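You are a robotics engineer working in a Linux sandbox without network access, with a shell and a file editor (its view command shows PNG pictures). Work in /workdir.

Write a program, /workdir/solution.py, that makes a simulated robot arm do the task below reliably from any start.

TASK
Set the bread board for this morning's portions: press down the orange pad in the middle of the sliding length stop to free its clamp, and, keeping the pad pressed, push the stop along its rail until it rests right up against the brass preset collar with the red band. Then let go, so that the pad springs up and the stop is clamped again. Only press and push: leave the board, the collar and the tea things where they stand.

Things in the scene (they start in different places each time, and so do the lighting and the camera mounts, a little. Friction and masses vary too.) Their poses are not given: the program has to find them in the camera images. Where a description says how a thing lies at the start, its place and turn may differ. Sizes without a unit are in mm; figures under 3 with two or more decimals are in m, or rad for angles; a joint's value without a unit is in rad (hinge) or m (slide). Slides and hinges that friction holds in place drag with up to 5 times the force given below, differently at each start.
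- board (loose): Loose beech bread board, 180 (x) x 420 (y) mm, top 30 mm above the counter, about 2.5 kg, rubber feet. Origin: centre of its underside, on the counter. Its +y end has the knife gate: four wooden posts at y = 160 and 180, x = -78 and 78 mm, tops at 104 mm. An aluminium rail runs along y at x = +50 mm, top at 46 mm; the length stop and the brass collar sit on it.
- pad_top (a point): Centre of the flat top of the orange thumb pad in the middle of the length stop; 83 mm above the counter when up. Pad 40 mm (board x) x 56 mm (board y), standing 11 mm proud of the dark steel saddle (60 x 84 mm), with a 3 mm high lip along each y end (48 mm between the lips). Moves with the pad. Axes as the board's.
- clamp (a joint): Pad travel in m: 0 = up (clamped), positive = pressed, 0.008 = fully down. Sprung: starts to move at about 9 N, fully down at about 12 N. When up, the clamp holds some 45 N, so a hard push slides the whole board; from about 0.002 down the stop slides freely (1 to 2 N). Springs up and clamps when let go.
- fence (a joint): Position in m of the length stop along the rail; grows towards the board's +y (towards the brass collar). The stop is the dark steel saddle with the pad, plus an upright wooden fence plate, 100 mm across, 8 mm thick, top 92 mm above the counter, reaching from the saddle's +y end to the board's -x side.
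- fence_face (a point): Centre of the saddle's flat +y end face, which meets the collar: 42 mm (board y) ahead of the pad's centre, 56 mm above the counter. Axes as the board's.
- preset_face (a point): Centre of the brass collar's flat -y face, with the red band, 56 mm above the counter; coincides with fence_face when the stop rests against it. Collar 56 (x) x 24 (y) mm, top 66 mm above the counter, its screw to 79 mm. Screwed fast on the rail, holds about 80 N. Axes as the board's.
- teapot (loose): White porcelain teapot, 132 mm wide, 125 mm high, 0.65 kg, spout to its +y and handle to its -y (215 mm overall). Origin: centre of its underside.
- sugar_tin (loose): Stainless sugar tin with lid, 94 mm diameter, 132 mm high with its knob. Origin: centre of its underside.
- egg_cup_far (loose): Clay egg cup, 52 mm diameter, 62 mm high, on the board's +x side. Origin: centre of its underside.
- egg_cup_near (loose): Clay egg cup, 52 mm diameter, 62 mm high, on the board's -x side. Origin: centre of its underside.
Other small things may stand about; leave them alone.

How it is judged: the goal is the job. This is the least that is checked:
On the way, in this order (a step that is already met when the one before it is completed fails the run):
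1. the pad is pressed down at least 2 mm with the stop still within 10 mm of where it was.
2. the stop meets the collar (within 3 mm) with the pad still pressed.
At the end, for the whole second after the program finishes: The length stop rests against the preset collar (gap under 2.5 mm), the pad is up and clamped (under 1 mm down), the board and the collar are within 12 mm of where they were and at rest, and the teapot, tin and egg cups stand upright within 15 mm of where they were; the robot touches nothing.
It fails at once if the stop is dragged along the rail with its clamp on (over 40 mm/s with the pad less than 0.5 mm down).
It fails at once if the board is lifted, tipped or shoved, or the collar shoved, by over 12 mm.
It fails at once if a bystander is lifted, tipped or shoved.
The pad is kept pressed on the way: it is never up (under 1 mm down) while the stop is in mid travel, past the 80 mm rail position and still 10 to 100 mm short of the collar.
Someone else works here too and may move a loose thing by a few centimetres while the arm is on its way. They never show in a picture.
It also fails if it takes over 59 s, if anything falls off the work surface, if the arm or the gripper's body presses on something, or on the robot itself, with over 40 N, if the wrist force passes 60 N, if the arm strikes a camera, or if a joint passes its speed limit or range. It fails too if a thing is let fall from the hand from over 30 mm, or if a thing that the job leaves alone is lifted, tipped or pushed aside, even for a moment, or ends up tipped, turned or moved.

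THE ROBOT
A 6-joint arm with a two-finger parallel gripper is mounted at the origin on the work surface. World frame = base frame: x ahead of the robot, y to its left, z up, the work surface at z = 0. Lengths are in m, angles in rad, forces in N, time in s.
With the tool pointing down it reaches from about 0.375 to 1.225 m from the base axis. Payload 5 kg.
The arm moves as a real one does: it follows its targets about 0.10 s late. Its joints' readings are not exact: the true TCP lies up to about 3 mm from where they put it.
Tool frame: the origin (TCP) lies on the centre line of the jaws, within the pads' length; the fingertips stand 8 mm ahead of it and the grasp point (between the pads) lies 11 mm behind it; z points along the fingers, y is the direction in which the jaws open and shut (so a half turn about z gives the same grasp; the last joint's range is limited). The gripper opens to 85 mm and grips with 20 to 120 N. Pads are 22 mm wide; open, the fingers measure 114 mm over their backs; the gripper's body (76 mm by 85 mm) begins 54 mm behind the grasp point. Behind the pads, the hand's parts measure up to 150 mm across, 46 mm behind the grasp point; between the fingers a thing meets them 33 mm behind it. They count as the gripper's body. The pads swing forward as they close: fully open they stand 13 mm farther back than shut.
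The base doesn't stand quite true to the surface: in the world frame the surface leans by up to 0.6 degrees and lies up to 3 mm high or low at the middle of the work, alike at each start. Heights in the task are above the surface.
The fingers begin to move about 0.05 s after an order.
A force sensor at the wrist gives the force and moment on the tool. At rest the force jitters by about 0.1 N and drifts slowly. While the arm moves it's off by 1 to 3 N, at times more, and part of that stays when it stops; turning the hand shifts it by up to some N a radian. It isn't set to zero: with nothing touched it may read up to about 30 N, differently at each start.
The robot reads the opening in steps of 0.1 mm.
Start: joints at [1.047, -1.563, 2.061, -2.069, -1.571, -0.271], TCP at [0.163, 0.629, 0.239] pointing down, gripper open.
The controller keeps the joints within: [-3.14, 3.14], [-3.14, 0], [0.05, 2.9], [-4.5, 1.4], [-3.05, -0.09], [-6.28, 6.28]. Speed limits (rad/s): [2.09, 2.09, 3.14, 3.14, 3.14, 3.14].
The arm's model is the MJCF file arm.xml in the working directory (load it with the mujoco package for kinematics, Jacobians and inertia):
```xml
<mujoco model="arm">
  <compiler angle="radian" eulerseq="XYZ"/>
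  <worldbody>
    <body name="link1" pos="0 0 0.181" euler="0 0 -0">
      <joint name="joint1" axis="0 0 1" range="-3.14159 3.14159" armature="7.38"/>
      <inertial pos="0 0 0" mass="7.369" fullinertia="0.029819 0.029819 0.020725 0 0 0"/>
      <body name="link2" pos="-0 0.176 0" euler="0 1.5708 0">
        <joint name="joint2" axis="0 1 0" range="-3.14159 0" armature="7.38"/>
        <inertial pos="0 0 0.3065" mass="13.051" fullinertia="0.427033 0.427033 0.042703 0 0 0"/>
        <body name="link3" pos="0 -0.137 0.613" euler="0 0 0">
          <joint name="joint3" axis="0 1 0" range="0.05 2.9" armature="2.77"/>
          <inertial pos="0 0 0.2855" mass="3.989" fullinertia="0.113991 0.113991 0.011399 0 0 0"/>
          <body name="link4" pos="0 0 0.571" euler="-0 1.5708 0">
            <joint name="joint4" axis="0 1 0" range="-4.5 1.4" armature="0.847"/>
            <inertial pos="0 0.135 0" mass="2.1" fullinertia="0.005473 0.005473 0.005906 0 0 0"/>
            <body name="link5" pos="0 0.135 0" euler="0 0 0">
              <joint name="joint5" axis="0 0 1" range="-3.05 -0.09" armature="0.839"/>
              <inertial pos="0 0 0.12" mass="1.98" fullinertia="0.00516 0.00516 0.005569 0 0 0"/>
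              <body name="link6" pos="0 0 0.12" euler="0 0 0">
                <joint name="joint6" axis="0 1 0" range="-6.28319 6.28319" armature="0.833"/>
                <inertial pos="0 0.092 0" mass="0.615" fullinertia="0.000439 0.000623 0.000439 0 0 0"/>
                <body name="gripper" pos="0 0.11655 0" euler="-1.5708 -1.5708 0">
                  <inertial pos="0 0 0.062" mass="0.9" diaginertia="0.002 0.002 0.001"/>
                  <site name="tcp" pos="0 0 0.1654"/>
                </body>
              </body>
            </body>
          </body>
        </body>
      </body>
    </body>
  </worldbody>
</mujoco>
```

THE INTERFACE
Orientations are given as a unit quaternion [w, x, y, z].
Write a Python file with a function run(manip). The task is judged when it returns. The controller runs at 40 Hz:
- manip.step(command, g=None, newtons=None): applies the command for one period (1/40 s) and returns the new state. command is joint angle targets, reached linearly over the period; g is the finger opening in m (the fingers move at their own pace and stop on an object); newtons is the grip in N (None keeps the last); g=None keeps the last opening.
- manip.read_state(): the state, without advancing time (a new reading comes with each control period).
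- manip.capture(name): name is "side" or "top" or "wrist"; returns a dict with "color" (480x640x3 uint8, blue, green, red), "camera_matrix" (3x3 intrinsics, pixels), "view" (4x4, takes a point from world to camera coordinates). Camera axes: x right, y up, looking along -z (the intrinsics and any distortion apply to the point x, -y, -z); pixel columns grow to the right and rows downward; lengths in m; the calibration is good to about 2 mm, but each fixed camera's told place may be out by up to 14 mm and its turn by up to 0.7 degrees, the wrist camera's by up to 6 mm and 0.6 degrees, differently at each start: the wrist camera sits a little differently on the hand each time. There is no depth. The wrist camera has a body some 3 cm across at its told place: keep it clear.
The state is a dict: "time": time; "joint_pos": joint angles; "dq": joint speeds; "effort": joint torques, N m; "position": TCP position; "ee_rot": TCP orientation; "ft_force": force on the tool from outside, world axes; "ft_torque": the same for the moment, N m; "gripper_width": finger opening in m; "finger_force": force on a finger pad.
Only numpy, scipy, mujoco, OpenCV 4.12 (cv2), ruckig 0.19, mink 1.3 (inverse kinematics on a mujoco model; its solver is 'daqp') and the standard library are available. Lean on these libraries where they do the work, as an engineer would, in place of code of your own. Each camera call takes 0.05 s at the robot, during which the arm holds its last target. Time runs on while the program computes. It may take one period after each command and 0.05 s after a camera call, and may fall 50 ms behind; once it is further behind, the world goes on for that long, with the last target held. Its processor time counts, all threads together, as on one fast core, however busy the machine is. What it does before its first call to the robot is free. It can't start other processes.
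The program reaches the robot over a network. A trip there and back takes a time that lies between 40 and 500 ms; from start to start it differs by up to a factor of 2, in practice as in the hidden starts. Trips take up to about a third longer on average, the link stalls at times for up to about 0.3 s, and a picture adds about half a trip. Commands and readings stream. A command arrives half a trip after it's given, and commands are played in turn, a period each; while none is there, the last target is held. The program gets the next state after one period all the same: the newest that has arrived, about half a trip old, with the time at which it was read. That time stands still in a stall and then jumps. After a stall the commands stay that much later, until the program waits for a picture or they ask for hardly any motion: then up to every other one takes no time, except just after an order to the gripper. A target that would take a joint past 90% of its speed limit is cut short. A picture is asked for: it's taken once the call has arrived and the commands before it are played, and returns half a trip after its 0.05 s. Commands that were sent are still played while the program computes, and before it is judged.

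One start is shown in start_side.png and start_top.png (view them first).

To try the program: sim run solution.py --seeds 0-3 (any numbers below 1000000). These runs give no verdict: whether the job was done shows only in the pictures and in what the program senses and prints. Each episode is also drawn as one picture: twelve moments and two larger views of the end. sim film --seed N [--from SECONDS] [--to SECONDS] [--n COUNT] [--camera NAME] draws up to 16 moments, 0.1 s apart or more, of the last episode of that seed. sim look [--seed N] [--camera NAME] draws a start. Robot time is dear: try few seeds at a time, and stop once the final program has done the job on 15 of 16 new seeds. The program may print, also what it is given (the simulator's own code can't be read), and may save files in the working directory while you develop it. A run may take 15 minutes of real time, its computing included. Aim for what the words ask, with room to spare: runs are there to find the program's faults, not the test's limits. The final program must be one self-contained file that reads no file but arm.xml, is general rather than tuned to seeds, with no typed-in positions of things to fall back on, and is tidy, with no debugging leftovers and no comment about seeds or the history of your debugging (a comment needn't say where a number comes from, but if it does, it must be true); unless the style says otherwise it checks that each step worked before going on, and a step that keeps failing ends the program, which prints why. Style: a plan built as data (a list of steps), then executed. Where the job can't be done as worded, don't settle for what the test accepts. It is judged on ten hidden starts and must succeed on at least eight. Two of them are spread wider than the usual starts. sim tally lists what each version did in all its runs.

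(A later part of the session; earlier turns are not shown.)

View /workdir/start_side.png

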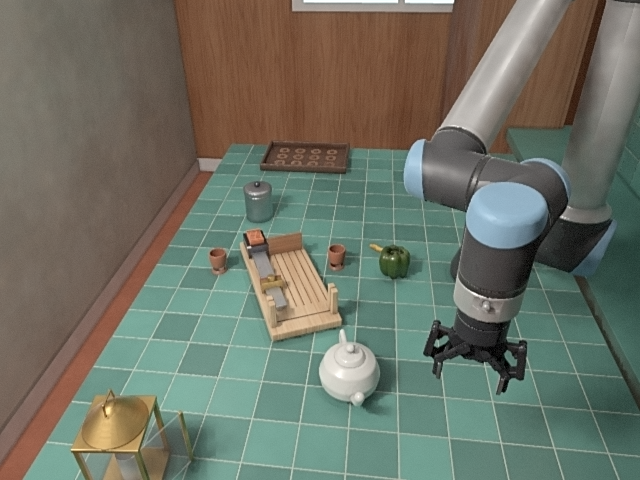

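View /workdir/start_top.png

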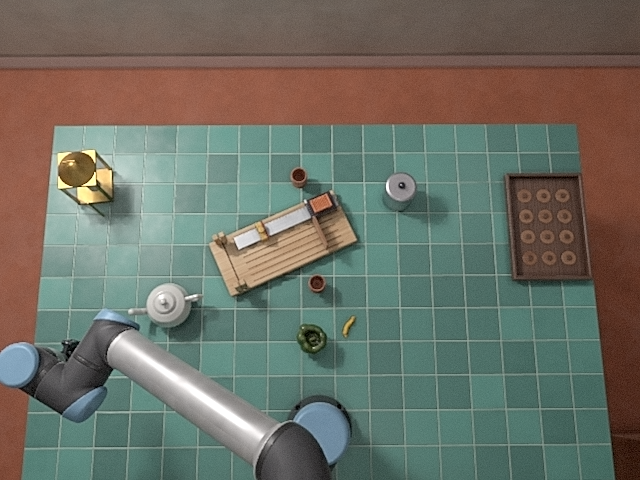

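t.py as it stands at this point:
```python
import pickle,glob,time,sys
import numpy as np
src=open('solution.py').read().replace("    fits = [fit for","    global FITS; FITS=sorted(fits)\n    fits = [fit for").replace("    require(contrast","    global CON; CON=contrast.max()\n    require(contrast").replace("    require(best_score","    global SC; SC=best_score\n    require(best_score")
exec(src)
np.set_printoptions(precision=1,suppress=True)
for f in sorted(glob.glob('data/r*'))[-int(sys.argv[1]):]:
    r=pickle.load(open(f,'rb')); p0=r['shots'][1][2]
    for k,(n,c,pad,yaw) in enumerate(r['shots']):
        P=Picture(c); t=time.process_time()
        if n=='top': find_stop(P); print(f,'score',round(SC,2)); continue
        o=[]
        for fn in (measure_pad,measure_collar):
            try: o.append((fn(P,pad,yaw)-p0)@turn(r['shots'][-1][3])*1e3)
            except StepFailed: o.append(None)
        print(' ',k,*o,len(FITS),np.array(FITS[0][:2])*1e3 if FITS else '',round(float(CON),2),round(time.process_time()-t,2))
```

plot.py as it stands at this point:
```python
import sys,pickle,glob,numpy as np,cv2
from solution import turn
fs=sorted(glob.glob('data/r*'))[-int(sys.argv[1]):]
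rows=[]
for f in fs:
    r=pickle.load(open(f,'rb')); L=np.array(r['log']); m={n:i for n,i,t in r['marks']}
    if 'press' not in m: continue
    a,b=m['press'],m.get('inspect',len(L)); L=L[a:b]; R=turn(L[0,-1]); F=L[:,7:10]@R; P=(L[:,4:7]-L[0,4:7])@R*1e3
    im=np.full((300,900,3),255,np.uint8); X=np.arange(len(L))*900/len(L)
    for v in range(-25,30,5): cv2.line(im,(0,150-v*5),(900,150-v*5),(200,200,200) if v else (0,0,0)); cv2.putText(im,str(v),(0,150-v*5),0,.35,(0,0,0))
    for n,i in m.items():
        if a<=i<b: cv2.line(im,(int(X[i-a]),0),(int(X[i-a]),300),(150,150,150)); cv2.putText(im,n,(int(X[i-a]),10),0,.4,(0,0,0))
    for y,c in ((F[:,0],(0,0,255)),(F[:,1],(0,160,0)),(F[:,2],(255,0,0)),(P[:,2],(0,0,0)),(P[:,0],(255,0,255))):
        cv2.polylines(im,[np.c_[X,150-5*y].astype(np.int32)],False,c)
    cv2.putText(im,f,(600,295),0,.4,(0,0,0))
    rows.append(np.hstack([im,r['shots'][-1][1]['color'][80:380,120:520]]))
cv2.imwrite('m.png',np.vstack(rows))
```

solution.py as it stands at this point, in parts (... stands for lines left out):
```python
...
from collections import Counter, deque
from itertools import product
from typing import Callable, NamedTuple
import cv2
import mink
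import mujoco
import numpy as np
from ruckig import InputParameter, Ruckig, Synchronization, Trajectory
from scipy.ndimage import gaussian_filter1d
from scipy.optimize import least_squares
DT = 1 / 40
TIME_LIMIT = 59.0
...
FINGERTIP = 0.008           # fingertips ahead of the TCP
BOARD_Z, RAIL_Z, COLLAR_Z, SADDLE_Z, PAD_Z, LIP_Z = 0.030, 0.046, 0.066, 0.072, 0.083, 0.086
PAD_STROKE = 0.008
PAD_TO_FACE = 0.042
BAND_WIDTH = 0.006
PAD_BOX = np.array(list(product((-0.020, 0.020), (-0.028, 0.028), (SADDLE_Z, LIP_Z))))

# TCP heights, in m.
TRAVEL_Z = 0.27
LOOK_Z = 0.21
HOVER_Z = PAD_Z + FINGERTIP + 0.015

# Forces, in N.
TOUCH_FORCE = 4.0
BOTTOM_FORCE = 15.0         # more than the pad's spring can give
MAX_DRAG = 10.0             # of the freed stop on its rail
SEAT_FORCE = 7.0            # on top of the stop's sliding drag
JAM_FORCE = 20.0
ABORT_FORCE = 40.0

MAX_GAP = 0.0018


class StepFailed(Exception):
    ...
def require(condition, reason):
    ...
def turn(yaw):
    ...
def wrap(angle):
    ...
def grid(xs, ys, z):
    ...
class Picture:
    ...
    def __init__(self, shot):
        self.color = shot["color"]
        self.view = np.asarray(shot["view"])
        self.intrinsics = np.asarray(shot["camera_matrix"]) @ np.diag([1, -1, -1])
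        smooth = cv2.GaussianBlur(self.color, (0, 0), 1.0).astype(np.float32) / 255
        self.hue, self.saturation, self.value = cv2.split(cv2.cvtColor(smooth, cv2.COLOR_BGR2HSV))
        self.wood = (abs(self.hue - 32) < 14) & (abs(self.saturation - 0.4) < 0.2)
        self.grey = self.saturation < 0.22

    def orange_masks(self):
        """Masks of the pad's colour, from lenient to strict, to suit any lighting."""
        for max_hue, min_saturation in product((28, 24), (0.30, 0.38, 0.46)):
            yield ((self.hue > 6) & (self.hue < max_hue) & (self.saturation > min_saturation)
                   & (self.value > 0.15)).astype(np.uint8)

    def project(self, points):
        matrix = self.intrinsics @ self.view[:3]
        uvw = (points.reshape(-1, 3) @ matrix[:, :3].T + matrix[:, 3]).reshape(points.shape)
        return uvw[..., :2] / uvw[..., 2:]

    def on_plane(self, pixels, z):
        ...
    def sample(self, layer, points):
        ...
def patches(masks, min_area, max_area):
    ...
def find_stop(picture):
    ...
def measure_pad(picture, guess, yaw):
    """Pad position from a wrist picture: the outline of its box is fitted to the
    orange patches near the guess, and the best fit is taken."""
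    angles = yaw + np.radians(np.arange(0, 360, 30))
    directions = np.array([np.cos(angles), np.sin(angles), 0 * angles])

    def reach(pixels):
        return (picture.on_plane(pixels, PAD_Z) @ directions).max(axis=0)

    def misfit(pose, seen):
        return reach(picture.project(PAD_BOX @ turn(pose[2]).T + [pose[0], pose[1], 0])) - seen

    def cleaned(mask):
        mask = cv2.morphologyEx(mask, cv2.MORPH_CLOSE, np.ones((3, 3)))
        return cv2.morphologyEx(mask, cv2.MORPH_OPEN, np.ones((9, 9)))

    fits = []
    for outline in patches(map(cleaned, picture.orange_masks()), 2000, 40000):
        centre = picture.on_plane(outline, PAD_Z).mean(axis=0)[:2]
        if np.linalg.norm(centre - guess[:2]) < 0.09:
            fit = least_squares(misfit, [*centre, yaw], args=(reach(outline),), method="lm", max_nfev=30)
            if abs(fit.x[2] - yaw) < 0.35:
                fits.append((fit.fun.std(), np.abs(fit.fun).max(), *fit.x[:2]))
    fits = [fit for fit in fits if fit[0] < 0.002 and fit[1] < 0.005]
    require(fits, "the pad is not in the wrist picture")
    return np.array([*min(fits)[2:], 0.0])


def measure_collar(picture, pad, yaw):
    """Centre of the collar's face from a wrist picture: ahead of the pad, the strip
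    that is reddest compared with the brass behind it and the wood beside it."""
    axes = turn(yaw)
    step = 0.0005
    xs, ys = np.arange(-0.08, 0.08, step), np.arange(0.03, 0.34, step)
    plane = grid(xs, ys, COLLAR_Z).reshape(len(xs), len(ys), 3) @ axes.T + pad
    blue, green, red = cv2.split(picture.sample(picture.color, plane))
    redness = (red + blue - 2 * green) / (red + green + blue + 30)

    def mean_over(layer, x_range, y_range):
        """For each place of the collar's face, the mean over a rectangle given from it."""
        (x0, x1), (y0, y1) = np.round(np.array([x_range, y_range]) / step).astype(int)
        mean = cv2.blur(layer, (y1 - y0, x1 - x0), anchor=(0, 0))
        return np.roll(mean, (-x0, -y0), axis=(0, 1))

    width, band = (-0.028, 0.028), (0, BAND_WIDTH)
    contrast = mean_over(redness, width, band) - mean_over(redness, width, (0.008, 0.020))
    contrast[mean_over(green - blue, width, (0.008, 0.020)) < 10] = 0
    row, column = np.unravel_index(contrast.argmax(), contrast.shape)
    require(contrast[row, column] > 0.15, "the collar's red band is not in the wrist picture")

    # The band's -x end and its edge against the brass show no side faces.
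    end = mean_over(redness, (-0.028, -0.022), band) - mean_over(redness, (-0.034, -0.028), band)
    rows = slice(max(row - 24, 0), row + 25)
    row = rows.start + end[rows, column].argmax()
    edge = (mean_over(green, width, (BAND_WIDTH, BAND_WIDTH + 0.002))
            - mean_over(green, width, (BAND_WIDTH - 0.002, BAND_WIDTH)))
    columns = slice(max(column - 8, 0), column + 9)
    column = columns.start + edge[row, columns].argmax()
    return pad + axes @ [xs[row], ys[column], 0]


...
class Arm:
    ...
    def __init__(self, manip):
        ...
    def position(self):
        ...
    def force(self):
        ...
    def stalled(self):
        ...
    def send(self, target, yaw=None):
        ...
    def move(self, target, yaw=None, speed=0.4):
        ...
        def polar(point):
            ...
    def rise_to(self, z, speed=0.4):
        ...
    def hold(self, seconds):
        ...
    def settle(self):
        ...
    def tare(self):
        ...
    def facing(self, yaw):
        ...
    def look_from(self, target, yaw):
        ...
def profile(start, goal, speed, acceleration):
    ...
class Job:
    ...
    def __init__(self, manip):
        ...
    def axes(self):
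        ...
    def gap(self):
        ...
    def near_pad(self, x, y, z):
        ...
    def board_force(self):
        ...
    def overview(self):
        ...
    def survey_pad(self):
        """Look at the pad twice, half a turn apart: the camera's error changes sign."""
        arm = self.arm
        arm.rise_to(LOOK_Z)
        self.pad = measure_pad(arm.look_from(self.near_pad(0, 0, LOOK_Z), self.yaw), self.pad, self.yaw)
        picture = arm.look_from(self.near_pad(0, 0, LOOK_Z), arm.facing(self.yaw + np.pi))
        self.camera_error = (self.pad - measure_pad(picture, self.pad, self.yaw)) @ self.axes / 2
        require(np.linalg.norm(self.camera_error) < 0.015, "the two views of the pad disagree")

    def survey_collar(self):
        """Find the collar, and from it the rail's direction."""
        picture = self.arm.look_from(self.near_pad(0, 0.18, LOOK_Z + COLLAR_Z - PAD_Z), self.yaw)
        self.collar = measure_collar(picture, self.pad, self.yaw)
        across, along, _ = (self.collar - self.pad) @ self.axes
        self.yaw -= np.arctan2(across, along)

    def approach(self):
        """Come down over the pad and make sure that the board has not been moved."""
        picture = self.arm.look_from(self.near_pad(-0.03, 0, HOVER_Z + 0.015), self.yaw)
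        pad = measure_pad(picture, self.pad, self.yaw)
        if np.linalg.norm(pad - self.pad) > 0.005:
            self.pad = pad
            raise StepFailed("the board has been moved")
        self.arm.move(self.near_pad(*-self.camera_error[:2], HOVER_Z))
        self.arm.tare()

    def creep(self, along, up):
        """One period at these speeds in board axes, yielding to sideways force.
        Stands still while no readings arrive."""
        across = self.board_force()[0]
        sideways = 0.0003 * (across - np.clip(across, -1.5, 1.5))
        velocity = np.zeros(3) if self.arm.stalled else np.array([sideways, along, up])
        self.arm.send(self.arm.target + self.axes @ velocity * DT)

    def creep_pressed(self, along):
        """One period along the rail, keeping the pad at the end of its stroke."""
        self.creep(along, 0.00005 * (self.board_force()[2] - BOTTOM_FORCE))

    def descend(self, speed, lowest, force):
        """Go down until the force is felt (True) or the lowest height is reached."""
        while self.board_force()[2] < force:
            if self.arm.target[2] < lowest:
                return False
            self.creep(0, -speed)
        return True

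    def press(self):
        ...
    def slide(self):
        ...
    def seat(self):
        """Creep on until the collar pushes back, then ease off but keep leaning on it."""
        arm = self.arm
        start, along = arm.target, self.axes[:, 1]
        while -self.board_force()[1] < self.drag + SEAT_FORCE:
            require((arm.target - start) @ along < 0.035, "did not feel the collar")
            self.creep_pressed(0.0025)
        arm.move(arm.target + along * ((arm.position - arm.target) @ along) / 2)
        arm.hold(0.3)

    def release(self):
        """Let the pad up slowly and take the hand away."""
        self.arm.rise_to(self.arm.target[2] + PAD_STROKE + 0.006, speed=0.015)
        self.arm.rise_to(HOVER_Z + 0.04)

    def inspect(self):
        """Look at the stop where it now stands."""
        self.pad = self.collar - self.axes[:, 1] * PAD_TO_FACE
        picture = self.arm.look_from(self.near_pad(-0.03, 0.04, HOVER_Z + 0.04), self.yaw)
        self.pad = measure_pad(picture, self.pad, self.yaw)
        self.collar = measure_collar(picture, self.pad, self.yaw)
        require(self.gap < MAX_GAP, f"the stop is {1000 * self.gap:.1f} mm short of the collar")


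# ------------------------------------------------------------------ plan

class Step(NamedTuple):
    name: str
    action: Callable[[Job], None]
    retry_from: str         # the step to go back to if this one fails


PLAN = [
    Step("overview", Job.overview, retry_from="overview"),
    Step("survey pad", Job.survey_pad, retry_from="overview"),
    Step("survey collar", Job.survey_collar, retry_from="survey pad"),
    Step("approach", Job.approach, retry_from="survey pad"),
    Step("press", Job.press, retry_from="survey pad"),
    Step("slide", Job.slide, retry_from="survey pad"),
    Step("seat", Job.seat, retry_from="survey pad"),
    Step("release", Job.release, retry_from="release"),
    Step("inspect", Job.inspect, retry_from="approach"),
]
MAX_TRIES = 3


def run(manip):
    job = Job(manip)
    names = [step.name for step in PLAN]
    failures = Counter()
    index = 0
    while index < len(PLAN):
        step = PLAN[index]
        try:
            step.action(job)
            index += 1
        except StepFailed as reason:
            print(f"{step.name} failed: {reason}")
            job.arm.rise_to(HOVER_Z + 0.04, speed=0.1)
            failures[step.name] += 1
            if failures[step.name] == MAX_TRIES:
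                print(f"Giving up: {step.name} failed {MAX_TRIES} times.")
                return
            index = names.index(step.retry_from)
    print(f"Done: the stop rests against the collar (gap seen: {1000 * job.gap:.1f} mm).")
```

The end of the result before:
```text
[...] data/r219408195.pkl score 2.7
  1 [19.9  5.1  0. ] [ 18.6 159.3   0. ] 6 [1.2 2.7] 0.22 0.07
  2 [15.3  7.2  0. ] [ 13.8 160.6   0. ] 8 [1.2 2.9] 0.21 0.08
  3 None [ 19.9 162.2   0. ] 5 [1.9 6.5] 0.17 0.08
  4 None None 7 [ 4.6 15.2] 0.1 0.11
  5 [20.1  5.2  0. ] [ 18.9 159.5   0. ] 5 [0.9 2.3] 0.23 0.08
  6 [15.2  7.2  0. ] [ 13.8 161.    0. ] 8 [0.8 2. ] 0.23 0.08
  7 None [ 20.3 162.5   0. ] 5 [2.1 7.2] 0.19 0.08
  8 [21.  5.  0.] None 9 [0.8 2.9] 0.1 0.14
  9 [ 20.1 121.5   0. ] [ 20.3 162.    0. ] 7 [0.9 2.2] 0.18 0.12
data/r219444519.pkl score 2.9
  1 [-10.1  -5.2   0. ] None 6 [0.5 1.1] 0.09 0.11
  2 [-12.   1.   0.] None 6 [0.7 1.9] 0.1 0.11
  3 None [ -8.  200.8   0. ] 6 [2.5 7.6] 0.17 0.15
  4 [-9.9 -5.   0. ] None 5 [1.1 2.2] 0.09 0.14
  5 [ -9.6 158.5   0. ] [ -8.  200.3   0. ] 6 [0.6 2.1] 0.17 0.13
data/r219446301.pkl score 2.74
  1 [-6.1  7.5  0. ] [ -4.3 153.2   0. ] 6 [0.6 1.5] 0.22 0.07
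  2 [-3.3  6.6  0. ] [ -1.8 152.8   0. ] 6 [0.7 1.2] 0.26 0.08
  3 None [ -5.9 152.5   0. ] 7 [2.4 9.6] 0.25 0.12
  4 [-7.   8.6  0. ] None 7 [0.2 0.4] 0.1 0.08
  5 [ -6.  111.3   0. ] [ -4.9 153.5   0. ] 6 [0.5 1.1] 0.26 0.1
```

```bash
cd /workdir; python - <<'E'
import pickle,glob,time
import numpy as np
src=open('solution.py').read().replace("    require(contrast","    global CON; CON=(contrast.max(),xs[row],ys[column],redness,picture.sample(picture.color, plane),row,column)\n    require(contrast")
exec(src)
r=pickle.load(open('data/r219408195.pkl','rb'))
P=Picture(r['shots'][4][1]); print(P.hue[200:290:6,275].round(),P.saturation[200:290:6,275].round(2),P.hue[225,200:370:8].round())
M=[cv2.cvtColor(m[100:400,120:440]*255,8) for m in P.orange_masks()]
T=[]
for f,k in (('r219408195',4),('r219408195',3),('r219206487',1),('r219242380',3),('r219242380',5),('r219396578',1)):
    n,c,pad,yaw=pickle.load(open(f'data/{f}.pkl','rb'))['shots'][k]
    try: measure_collar(Picture(c),pad,yaw)
    except StepFailed: pass
    print(CON[:3]); im=CON[4].astype(np.uint8); cv2.circle(im,(int(CON[6]),int(CON[5])),4,(255,0,0),-1)
    T.append(cv2.resize(np.hstack([im,cv2.applyColorMap(((CON[3]+.2)/.6*255).clip(0,255).astype(np.uint8),2)]),(960,248)))
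cv2.imwrite('m.png',np.vstack([np.hstack(M)]+[np.hstack(T[k:k+2]) for k in (0,2,4)]))
E
```

View /workdir/m.png

```text
[17. 17. 16. 16. 17. 17. 17. 17. 17. 17. 17. 17. 13. 24. 26.] [0.43 0.42 0.41 0.42 0.43 0.44 0.44 0.45 0.46 0.48 0.49 0.43 0.11 0.36
 0.42] [240.  20.  16.  16.  17.  17.  17.  17.  17.  17.  17.  17.  17.  16.
  16.  17.  16.  15.  17.  14.  14.  15.]
(np.float32(0.096956365), np.float64(-0.06749999999999999), np.float64(0.33250000000000024))
(np.float32(0.17164834), np.float64(-0.007499999999999937), np.float64(0.1575000000000001))
(np.float32(0.10989819), np.float64(-0.071), np.float64(0.3390000000000003))
(np.float32(0.15190998), np.float64(0.002000000000000071), np.float64(0.17600000000000013))
(np.float32(0.16073462), np.float64(6.938893903907228e-17), np.float64(0.04250000000000001))
(np.float32(0.09737738), np.float64(-0.06399999999999999), np.float64(0.3370000000000003))
```

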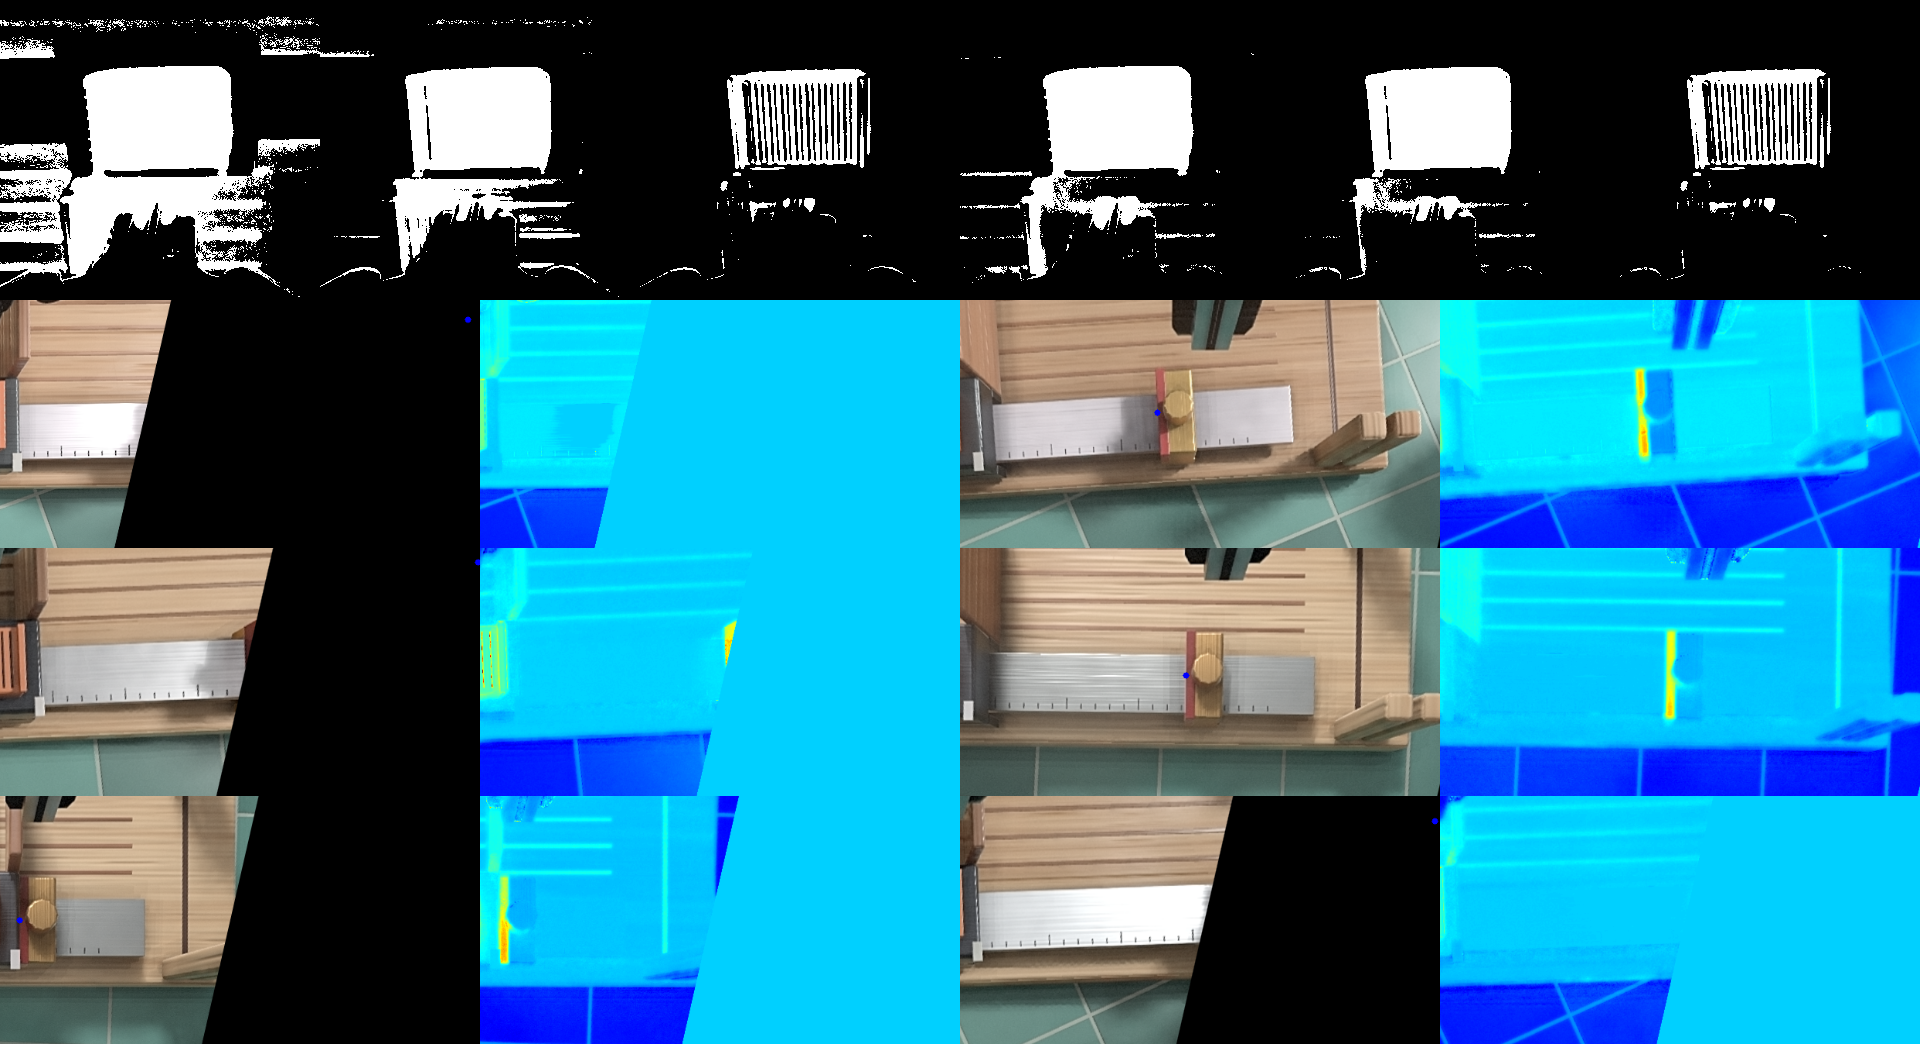

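```bash
cd /workdir; python - <<'E'
s=open('solution.py').read()
def between(a,b,new):
    global s
    i=s.index(a); j=s.index(b,i); s=s[:i]+new+s[j:]
def rep(a,b):
    global s
    assert s.count(a)==1,a
    s=s.replace(a,b)
between("        self.hue, self.saturation","    def project",'''        hue, saturation, self.value = cv2.split(cv2.cvtColor(smooth, cv2.COLOR_BGR2HSV))
        blue, green, red = cv2.split(smooth)
        self.redness = (red + blue - 2 * green) / (red + green + blue + 0.12)
        self.warm = (hue < 35) & (saturation > 0.28)
        self.wood = (abs(hue - 32) < 14) & (abs(saturation - 0.4) < 0.2)
        self.grey = saturation < 0.22

    def orange_masks(self):
        """Masks of the pad's colour, from lenient to strict, to suit any lighting."""
        for level in (0.03, 0.045, 0.06, 0.075, 0.09, 0.11):
            yield (self.warm & (self.redness > level)).astype(np.uint8)

''')
rep("cv2.MORPH_CLOSE, np.ones((3, 3))","cv2.MORPH_CLOSE, np.ones((5, 5))")
rep("np.ones((9, 9))","np.ones((15, 15))")
rep('''    blue, green, red = cv2.split(picture.sample(picture.color, plane))
    redness = (red + blue - 2 * green) / (red + green + blue + 30)
''','''    blue, green, _ = cv2.split(picture.sample(picture.color, plane))
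    redness = picture.sample(picture.redness, plane)
''')
rep("        return np.roll(mean, (-x0, -y0), axis=(0, 1))","        return cv2.warpAffine(mean, np.float32([[1, 0, -y0], [0, 1, -x0]]), mean.shape[::-1])")
rep("contrast[row, column] > 0.15","contrast[row, column] > 0.09")
rep("self.near_pad(-0.03, 0, HOVER_Z + 0.015)","self.near_pad(-0.04, 0, HOVER_Z + 0.02)")
rep("compared with the brass behind it and the wood beside it","compared with the brass behind it")
open('solution.py','w').write(s)
E
OPENBLAS_NUM_THREADS=1 python t.py 9
```

```text
data/r219206487.pkl score 2.91
  1 [-1.1 13.8  0. ] None 3 [0.8 1.7] 0.04 0.11
  2 [-0.5 13.9  0. ] [ -1.7 202.8   0. ] 3 [0.9 1.5] 0.21 0.1
  3 None [ -1.8 201.8   0. ] 3 [2.6 8.8] 0.21 0.14
  4 [-0.5 13.4  0. ] None 4 [0.6 1.2] 0.04 0.1
  5 [  0.  159.2   0. ] [ -0.8 201.2   0. ] 3 [0.7 1.4] 0.22 0.09
data/r219208124.pkl score 2.93
  1 [-16.8 -10.3   0. ] [-15.3 174.8   0. ] 3 [0.9 1.7] 0.21 0.1
  2 [-9.5 -5.8  0. ] [ -9.  186.1   0. ] 3 [0.9 2.2] 0.24 0.11
  3 None [-16.2 181.9   0. ] 2 [2.3 8.4] 0.22 0.11
  4 [-16.2 -10.2   0. ] None 3 [0.5 1.1] 0.03 0.07
  5 [-16.  140.5   0. ] [-15.7 181.3   0. ] 3 [0.6 1.6] 0.23 0.1
data/r219242380.pkl score 2.78
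  1 [-15.9  29.3   0. ] None 3 [0.8 1.9] 0.04 0.08
  2 [-11.6  22.    0. ] [-11.4 198.6   0. ] 4 [0.6 1.3] 0.13 0.13
  3 None [-16.  205.1   0. ] 4 [2.6 9.7] 0.15 0.12
  4 [-14.9  29.    0. ] None 4 [0.8 1.9] 0.03 0.08
  5 [-13.8 163.8   0. ] [-15.  205.6   0. ] 4 [0.7 1.6] 0.16 0.1
  6 [-14.  163.6   0. ] [-15.4 205.6   0. ] 4 [0.8 2. ] 0.18 0.13
  7 [-13.8 163.8   0. ] [-15.  205.6   0. ] 4 [0.7 1.6] 0.16 0.1
  8 [-14.1 163.5   0. ] [-15.4 205.6   0. ] 4 [0.8 1.9] 0.18 0.16
  9 [-13.8 163.8   0. ] [-15.  205.6   0. ] 4 [0.7 1.6] 0.16 0.17
data/r219396255.pkl score 2.96
  1 [12.3  0.2  0. ] [ 14.2 181.9   0. ] 5 [1.1 2.4] 0.15 0.12
  2 [2. 6. 0.] [  2.6 190.3   0. ] 4 [1.  2.1] 0.18 0.13
  3 None [ 12.8 185.5   0. ] 5 [1.9 6.8] 0.19 0.14
  4 [12.9  0.6  0. ] None 5 [0.7 1.6] 0.06 0.12
  5 [ 13.4 144.3   0. ] [ 13.8 185.5   0. ] 5 [0.5 1.2] 0.21 0.17
data/r219396578.pkl score 2.93
  1 [-3.9 -0.2  0. ] None 2 [0.9 2. ] 0.02 0.11
  2 [-2.  -1.7  0. ] [ 77.9 120.4   0. ] 2 [0.9 1.8] 0.09 0.12
  3 None [ -3.2 221.7   0. ] 2 [2.6 8.9] 0.21 0.13
  4 [-3.2  0.5  0. ] None 3 [0.5 1. ] 0.03 0.12
  5 [ -1.3 179.9   0. ] [ -1.2 221.7   0. ] 3 [0.6 1.4] 0.23 0.13
data/r219396808.pkl score 2.66
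  1 [-6.3  2.6  0. ] [ -6.7 169.    0. ] 3 [0.8 1.4] 0.22 0.12
  2 [-3.5  6.2  0. ] [ -3.3 172.4   0. ] 3 [0.9 2.2] 0.23 0.13
  3 None [ -5.2 165.4   0. ] 3 [2.9 9.8] 0.18 0.12
  4 [-6.   2.6  0. ] None 3 [0.7 1.4] 0.03 0.07
  5 [ -4.  123.1   0. ] [ -4.2 166.5   0. ] 3 [0.6 1.4] 0.21 0.09
data/r219408195.pkl score 2.69
  1 [19.8  5.1  0. ] [ 18.6 159.3   0. ] 4 [0.8 2.3] 0.22 0.09
  2 [15.1  7.3  0. ] [ 13.8 160.6   0. ] 4 [1.1 2.8] 0.21 0.1
  3 None [ 19.9 162.2   0. ] 5 [1.9 6.6] 0.17 0.11
  4 [20.8  4.8  0. ] None 6 [0.8 2. ] 0.03 0.11
  5 [20.1  4.9  0. ] [ 18.9 159.5   0. ] 4 [0.9 2.7] 0.22 0.12
  6 [15.3  7.3  0. ] [ 13.8 161.    0. ] 4 [0.8 1.9] 0.22 0.11
  7 None [ 19.8 162.5   0. ] 5 [2.  7.6] 0.18 0.12
  8 [20.8  4.8  0. ] None 6 [0.8 2.4] 0.03 0.1
  9 [ 20.5 121.1   0. ] [ 20.3 162.    0. ] 4 [0.8 2.6] 0.18 0.1
data/r219444519.pkl score 2.91
  1 [-9.7 -5.3  0. ] None 3 [0.6 1.1] 0.05 0.09
  2 [-12.9   1.6   0. ] None 3 [0.7 1.9] 0.02 0.08
  3 None [ -8.  200.8   0. ] 3 [2.5 7.8] 0.16 0.09
  4 [-10.   -5.4   0. ] None 4 [1.2 2.7] 0.04 0.09
  5 [ -8.3 158.1   0. ] [ -8.  200.3   0. ] 4 [0.7 1. ] 0.16 0.1
data/r219446301.pkl score 2.74
  1 [-6.4  8.   0. ] [ -4.3 153.2   0. ] 3 [0.8 1.4] 0.21 0.11
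  2 [-3.8  6.7  0. ] [ -1.8 152.8   0. ] 3 [0.8 1.5] 0.26 0.09
  3 None [ -5.9 152.5   0. ] 3 [2.3 9.3] 0.23 0.11
  4 [-6.8  8.9  0. ] None 3 [0.6 1.2] 0.03 0.08
  5 [ -5.6 111.3   0. ] [ -4.9 153.5   0. ] 3 [0.6 1.2] 0.25 0.1
```

```bash
cd /workdir; python - <<'E'
s=open('solution.py').read()
def between(a,b,new):
    global s
    i=s.index(a); j=s.index(b,i) if b else len(s); s=s[:i]+new+s[j:]
def rep(a,b):
    global s
    assert s.count(a)==1,a
    s=s.replace(a,b)
rep('''"""Pad position from a wrist picture: the outline of its box is fitted to the
    orange patches near the guess, and the best fit is taken."""''','''"""Pad position and yaw from a wrist picture: the outline of its box is fitted to
    the orange patches near the guess, and the best fit is taken."""''')
between("            if abs(fit.x[2] - yaw)","def measure_collar",'''            if abs(fit.x[2] - yaw) < 0.5 and fit.fun.std() < 0.002 and np.abs(fit.fun).max() < 0.005:
                fits.append(fit)
    require(fits, "the pad is not in the wrist picture")
    x, y, yaw = min(fits, key=lambda fit: fit.fun.std()).x
    return np.array([x, y, 0.0]), yaw


''')
between("        self.pad = measure_pad(arm.look_from","    def survey_collar",'''        picture = arm.look_from(self.near_pad(0, 0, LOOK_Z), self.yaw)
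        self.pad, yaw = measure_pad(picture, self.pad, self.yaw)
        picture = arm.look_from(self.near_pad(0, 0, LOOK_Z), arm.facing(self.yaw + np.pi))
        turned_pad, turned_yaw = measure_pad(picture, self.pad, yaw)
        self.camera_error = (self.pad - turned_pad) @ self.axes / 2
        self.yaw = (yaw + turned_yaw) / 2
        require(np.linalg.norm(self.camera_error) < 0.015, "the two views of the pad disagree")

''')
rep("        self.yaw -= np.arctan2(across, along)","        skew = np.arctan2(across, along)\n        require(abs(skew) < 0.12, \"the collar is not in line with the pad\")\n        self.yaw -= skew")
rep("        pad = measure_pad(picture, self.pad, self.yaw)\n        if","        pad, _ = measure_pad(picture, self.pad, self.yaw)\n        if")
rep("        self.pad = measure_pad(picture, self.pad, self.yaw)\n        self.collar","        self.pad, _ = measure_pad(picture, self.pad, self.yaw)\n        self.collar")
between("    def descend","    def slide",'''    def descend_to_force(self, force, speed, lowest):
        """Go down until the force is felt. Returns the last height read without it,
        which errs on the high side if readings were held up."""
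        height = self.arm.position[2]
        while self.board_force()[2] < force:
            require(self.arm.target[2] > lowest, f"felt no {force:.0f} N on the way down")
            height = self.arm.position[2]
            self.creep(0, -speed)
        return height

    def press(self):
        """Touch the pad, run through most of its stroke, then feel for the end of it."""
        arm = self.arm
        touch = self.descend_to_force(TOUCH_FORCE, 0.010, PAD_Z + FINGERTIP - 0.014)
        while arm.target[2] > touch - PAD_STROKE + 0.0015 and self.board_force()[2] < BOTTOM_FORCE:
            self.creep(0, -0.008)
        self.descend_to_force(BOTTOM_FORCE, 0.001, touch - PAD_STROKE - 0.006)
        stroke = touch - arm.position[2]
        require(stroke > PAD_STROKE / 2, f"the pad gave only {1000 * stroke:.1f} mm")
        arm.move([*arm.target[:2], arm.position[2]])
        arm.hold(0.3)

''')
between("    def release","    def inspect",'''    def release(self):
        """Let the pad up slowly, feeling that it follows, and take the hand away."""
        arm = self.arm
        pressed = arm.position[2]
        while self.board_force()[2] > TOUCH_FORCE and arm.target[2] < HOVER_Z:
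            self.creep(0, 0.012)
        rise = arm.position[2] - pressed
        arm.rise_to(CLEAR_Z, speed=0.08)
        require(rise > PAD_STROKE / 2, "the pad did not spring up")

''')
s=s.replace("HOVER_Z + 0.04","CLEAR_Z")
rep("HOVER_Z = PAD_Z + FINGERTIP + 0.015\n","CLEAR_Z = 0.145\nHOVER_Z = PAD_Z + FINGERTIP + 0.015\n")
rep("        self.pad = self.collar - self.axes[:, 1] * PAD_TO_FACE\n        picture = self.arm.look_from(self.near_pad(-0.03,","        picture = self.arm.look_from(self.near_pad(-0.035,")
rep("""        arm.move(arm.target + along * ((arm.position - arm.target) @ along) / 2)
        arm.hold(0.3)
""","""        arm.move(arm.target + along * ((arm.position - arm.target) @ along) / 2)
        arm.hold(0.3)
""")
rep("""        self.arm.send(self.arm.target + self.axes @ velocity * DT)

""","""        self.arm.send(self.arm.target + self.axes @ velocity * DT)

""")
rep('''        self.creep(along, 0.00005 * (self.board_force()[2] - BOTTOM_FORCE))
''','''        before = self.arm.target
        self.creep(along, 0.00005 * (self.board_force()[2] - BOTTOM_FORCE))
        self.pad = self.pad + (self.arm.target - before) * [1, 1, 0]
''')
rep("keeping the pad at the end of its stroke.","carrying the pad and keeping it well down.")
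between("class Step(Named",None,'''class Step(NamedTuple):
    name: str
    action: Callable[[Job], None]
    seconds: float          # about how long it takes
    retry_from: str         # the step to go back to if this one fails


PLAN = [
    Step("overview", Job.overview, 5, retry_from="overview"),
    Step("survey pad", Job.survey_pad, 4, retry_from="overview"),
    Step("survey collar", Job.survey_collar, 3, retry_from="survey pad"),
    Step("approach", Job.approach, 3, retry_from="survey pad"),
    Step("press", Job.press, 5, retry_from="survey pad"),
    Step("slide", Job.slide, 4, retry_from="survey pad"),
    Step("seat", Job.seat, 4, retry_from="survey pad"),
    Step("release", Job.release, 2, retry_from="approach"),
    Step("inspect", Job.inspect, 1, retry_from="approach"),
]
MAX_TRIES = 3


def run(manip):
    job = Job(manip)
    names = [step.name for step in PLAN]
    failures = Counter()
    index = 0
    while index < len(PLAN):
        step = PLAN[index]
        try:
            step.action(job)
            index += 1
        except StepFailed as reason:
            print(f"{step.name} failed: {reason}")
            job.arm.rise_to(CLEAR_Z, speed=0.1)
            failures[step.name] += 1
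            index = names.index(step.retry_from)
            if failures[step.name] == MAX_TRIES:
                print(f"Giving up: {step.name} failed {MAX_TRIES} times.")
                return
            if job.arm.state["time"] + sum(later.seconds for later in PLAN[index:]) > TIME_LIMIT:
                print("Giving up: no time is left for another try.")
                return
    print(f"Done: the stop rests against the collar (gap seen: {1000 * job.gap:.1f} mm).")
''')
open('solution.py','w').write(s)
E
python - <<'E'
import pickle,glob
from solution import *
for f in sorted(glob.glob('data/r*')):
    r=pickle.load(open(f,'rb')); y=r['shots'][-1][3]
    print([[round(np.degrees(measure_pad(Picture(c),pad,yaw+d)[1]-y),1).item() for n,c,pad,yaw in r['shots'][1:3]] for d in (0,.25)])
E
# simulated disturbance: early pictures are told as if the board stood elsewhere
cat > fake.py <<'E'

_P=Picture; _n=[0]
class Picture(_P):
    def __init__(s,shot):
        _n[0]+=1
        if _n[0]<=NFAKE:
            T=np.eye(4); T[:3,:3]=turn(.12); c=np.array([.55,-.1,0]); T[:3,3]=c-T[:3,:3]@c+[.025,-.025,0]
            shot=dict(shot,view=shot['view']@T)
        _P.__init__(s,shot)
E
for k in 2 4; do (cat solution.py wrap.py fake.py; echo NFAKE=$k) > devf.py; sim run devf.py --seeds 1$k | grep -v drawn; done
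```

```text
seed 12: ran (39.03 s)
  peaks (forces smoothed over 0.04 s; joint_speed as a share of its limit): {'wrist_N': 24.1, 'joint_speed': 0.68}
  printed:
    survey collar failed: the collar is not in line with the pad
    pad [0.574 0.171 0.   ] yaw 0.948 gap 113.6 camerr [2.1 0.2 0. ]
    Done: the stop rests against the collar (gap seen: 0.5 mm).
    overview@0.0 survey pad@2.6 survey collar@6.3 survey pad@8.9 survey collar@13.5 approach@16.1 press@18.8 slide@22.9 seat@26.6 release@34.6 inspect@36.3
    data/r219667633.pkl
1 run
seed 14: ran (38.04 s)
  peaks (forces smoothed over 0.04 s; joint_speed as a share of its limit): {'wrist_N': 27.28, 'joint_speed': 0.68}
  printed:
    approach failed: the board has been moved
    pad [ 0.594 -0.027  0.   ] yaw 3.503 gap 129.5 camerr [-1.6 -1.7  0. ]
    Done: the stop rests against the collar (gap seen: -0.5 mm).
    overview@0.0 survey pad@3.0 survey collar@6.6 approach@9.4 survey pad@11.6 survey collar@15.8 approach@18.6 press@21.4 slide@25.5 seat@29.7 release@33.6 inspect@35.5
    data/r219732740.pkl
1 run
Traceback (most recent call last):
  File "<stdin>", line 5, in <module>
  File "/workdir/solution.py", line 168, in measure_pad
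    require(fits, "the pad is not in the wrist picture")
    ~~~~~~~^^^^^^^^^^^^^^^^^^^^^^^^^^^^^^^^^^^^^^^^^^^^^
  File "/workdir/solution.py", line 55, in require
    raise StepFailed(reason)
solution.StepFailed: the pad is not in the wrist picture
```

```bash
cd /workdir; python plot.py 2; python - <<'E'
import pickle,glob
from solution import *
def g(c,pad,yaw,y):
    try: return round(np.degrees(measure_pad(Picture(c),pad,yaw)[1]-y),1).item()
    except StepFailed: return None
for f in sorted(glob.glob('data/r*')):
    r=pickle.load(open(f,'rb')); y=r['shots'][-1][3]
    print([[g(c,pad,yaw+d,y) for n,c,pad,yaw in r['shots'][1:3]] for d in (0,.12,.25,-.25)])
E
```

View /workdir/m.png

```bash
cd /workdir; ls -t pics | head -3
```

```text
[[-3.4, -3.6], [7.4, 7.4], [None, None], [None, None]]
[[-4.1, -3.3], [-1.1, -0.7], [-0.6, -0.4], [None, None]]
[[0.8, 2.1], [1.5, 10.7], [None, None], [0.3, -0.6]]
[[-5.7, -5.9], [-1.3, -1.7], [-1.0, -1.5], [None, None]]
[[-3.2, -3.7], [-0.8, -0.5], [-0.4, 0.3], [None, None]]
[[-4.7, -5.0], [-2.3, -1.7], [-1.4, -0.6], [None, None]]
[[-1.4, -4.0], [0.6, 0.6], [0.9, 0.6], [None, None]]
[[1.0, 1.2], [7.3, 6.9], [None, None], [None, None]]
[[-3.0, -3.4], [-1.4, -0.9], [-0.6, 0.0], [None, None]]
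[[-2.5, -2.1], [0.0, 0.1], [6.8, 6.1], [-2.9, -2.4]]
[[-0.3, -0.3], [2.8, 1.3], [None, None], [-1.6, -1.0]]
```

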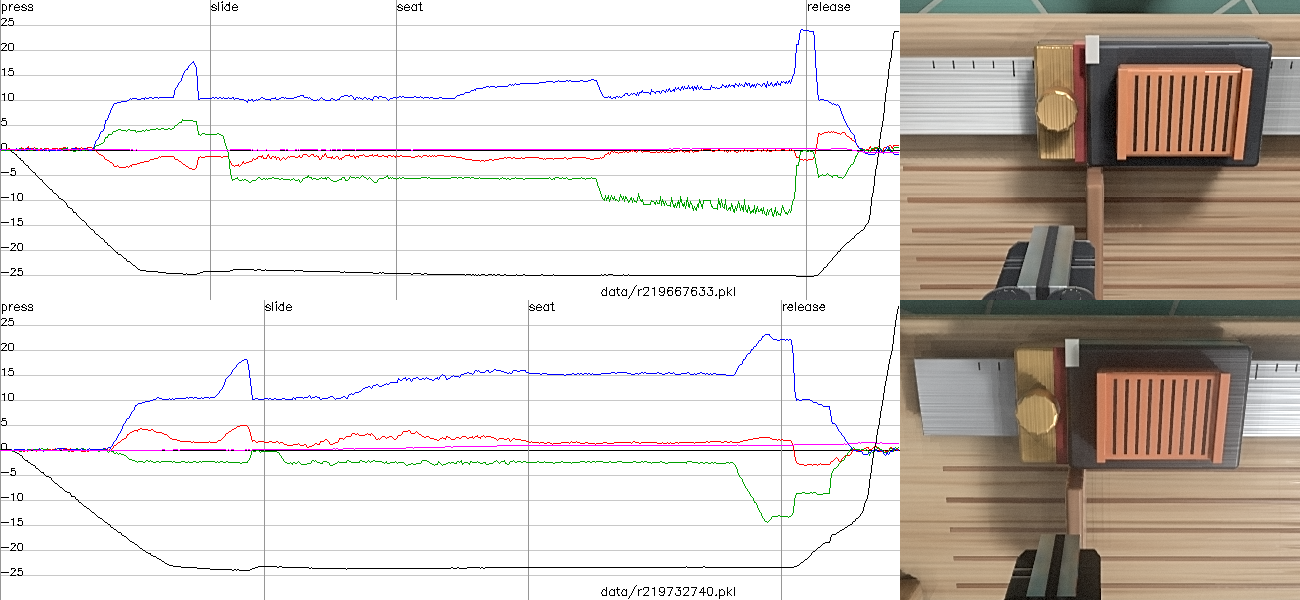

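```text
film_14_14.png
film_13_12.png
film_12_9.png
```

```bash
cd /workdir; python - <<'E'
s=open('solution.py').read()
def between(a,b,new):
    global s
    i=s.index(a); j=s.index(b,i) if b else len(s); s=s[:i]+new+s[j:]
def rep(a,b):
    global s
    assert s.count(a)==1,a
    s=s.replace(a,b)
rep("np.arange(0, 360, 30)","np.arange(0, 360, 7.5)")
between("        centre = picture.on_plane(outline, PAD_Z).mean(axis=0)[:2]","    require(fits",'''        points = picture.on_plane(outline, PAD_Z)[:, :2].astype(np.float32)
        centre, _, degrees = cv2.minAreaRect(points)
        if np.linalg.norm(centre - guess[:2]) < 0.09:
            start = [*centre, yaw + wrap(4 * (np.radians(degrees) - yaw)) / 4]
            fit = least_squares(misfit, start, args=(reach(outline),), method="lm", max_nfev=40)
            if fit.fun.std() < 0.002 and np.abs(fit.fun).max() < 0.005:
                fits.append(fit)
''')
rep("np.ones((15, 15))","cv2.getStructuringElement(cv2.MORPH_ELLIPSE, (15, 15))")
rep("""        arm.move([*arm.target[:2], arm.position[2]])
        arm.hold(0.3)
""","")
rep("self.board_force()[2] - BOTTOM_FORCE))","self.board_force()[2] - HOLD_FORCE))")
rep("MAX_DRAG =","HOLD_FORCE = 18.0           # enough for the fingertips not to slip on the pad\nMAX_DRAG =")
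rep("SEAT_FORCE = 7.0 ","SEAT_FORCE = 5.0 ")
open('solution.py','w').write(s)
E
cat > t2.py <<'E'
import pickle,glob,time
from solution import *
def g(c,pad,yaw,y):
    try: return round(np.degrees(measure_pad(Picture(c),pad,yaw)[1]-y),1).item()
    except StepFailed: return None
for f in sorted(glob.glob('data/r*')):
    r=pickle.load(open(f,'rb')); y=r['shots'][-1][3]
    o=[[g(c,pad,yaw+d,y) for n,c,pad,yaw in r['shots'][1:3]] for d in (0,.3,-.3)]
    n,c,pad,yaw=r['shots'][-1]; P=Picture(c); t=time.process_time(); p,_=measure_pad(P,pad,yaw); t=time.process_time()-t; col=measure_collar(P,p,yaw)
    n,c,pad,yaw=r['shots'][-3]
    try: c0=measure_collar(Picture(c),pad,yaw)
    except StepFailed: c0=col*np.nan
    n,c,pad,yaw=r['shots'][-2]; p1,_=measure_pad(Picture(c),pad,yaw)
    print(o,'gap',round(((col-p)@turn(y))[1]*1e3-42,1),'collar shift',((col-c0)@turn(y)*1e3).round(1)[:2],'appr',((p1-pad)*1e3).round(1)[:2],round(t,2))
E
OPENBLAS_NUM_THREADS=1 python t2.py
```

```text
[[1.0, 0.3], [1.4, 0.7], [0.8, 0.1]] gap 0.0 collar shift [ 1.1 -0.4] appr [-0.3  0.9] 0.06
[[0.2, 0.2], [-0.7, 0.5], [-0.1, 0.0]] gap -1.0 collar shift [ 0.3 -0.3] appr [-0.6  1.6] 0.04
[[0.9, -0.6], [0.6, -0.3], [0.7, 0.1]] gap 0.0 collar shift [-0.1  0. ] appr [1.  0.5] 0.04
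[[-0.3, -0.8], [-0.0, -0.6], [-0.5, -1.0]] gap -0.5 collar shift [0.9 0.4] appr [-0.1  1.9] 0.05
[[0.7, 0.7], [1.1, 1.1], [0.4, 0.4]] gap -0.5 collar shift [ 1.6 -0.1] appr [0.  1.6] 0.05
[[-0.4, 0.5], [-1.3, 1.0], [-0.8, 0.0]] gap 1.0 collar shift [0.8 0.9] appr [-0.   0.6] 0.04
[[1.0, 1.2], [1.1, 1.3], [0.8, 0.9]] gap -1.5 collar shift [ 0.3 -0.7] appr [0.6 0.3] 0.04
[[-0.1, 0.3], [0.4, 1.0], [-0.5, -0.4]] gap 0.5 collar shift [ 0.3 -0.1] appr [-2.5  0.7] 0.04
[[0.1, 0.6], [-0.8, -0.3], [-0.2, 0.3]] gap 0.0 collar shift [1.3 0.9] appr [-0.2  1.8] 0.04
[[-0.9, -0.2], [-0.4, 0.1], [-1.3, -0.5]] gap 0.5 collar shift [-0.3  0.2] appr [-0.3 -0.2] 0.04
[[1.5, -1.6], [0.0, -1.0], [0.9, 0.1]] gap -0.5 collar shift [1.3 0.3] appr [-0.8  0.3] 0.05
```

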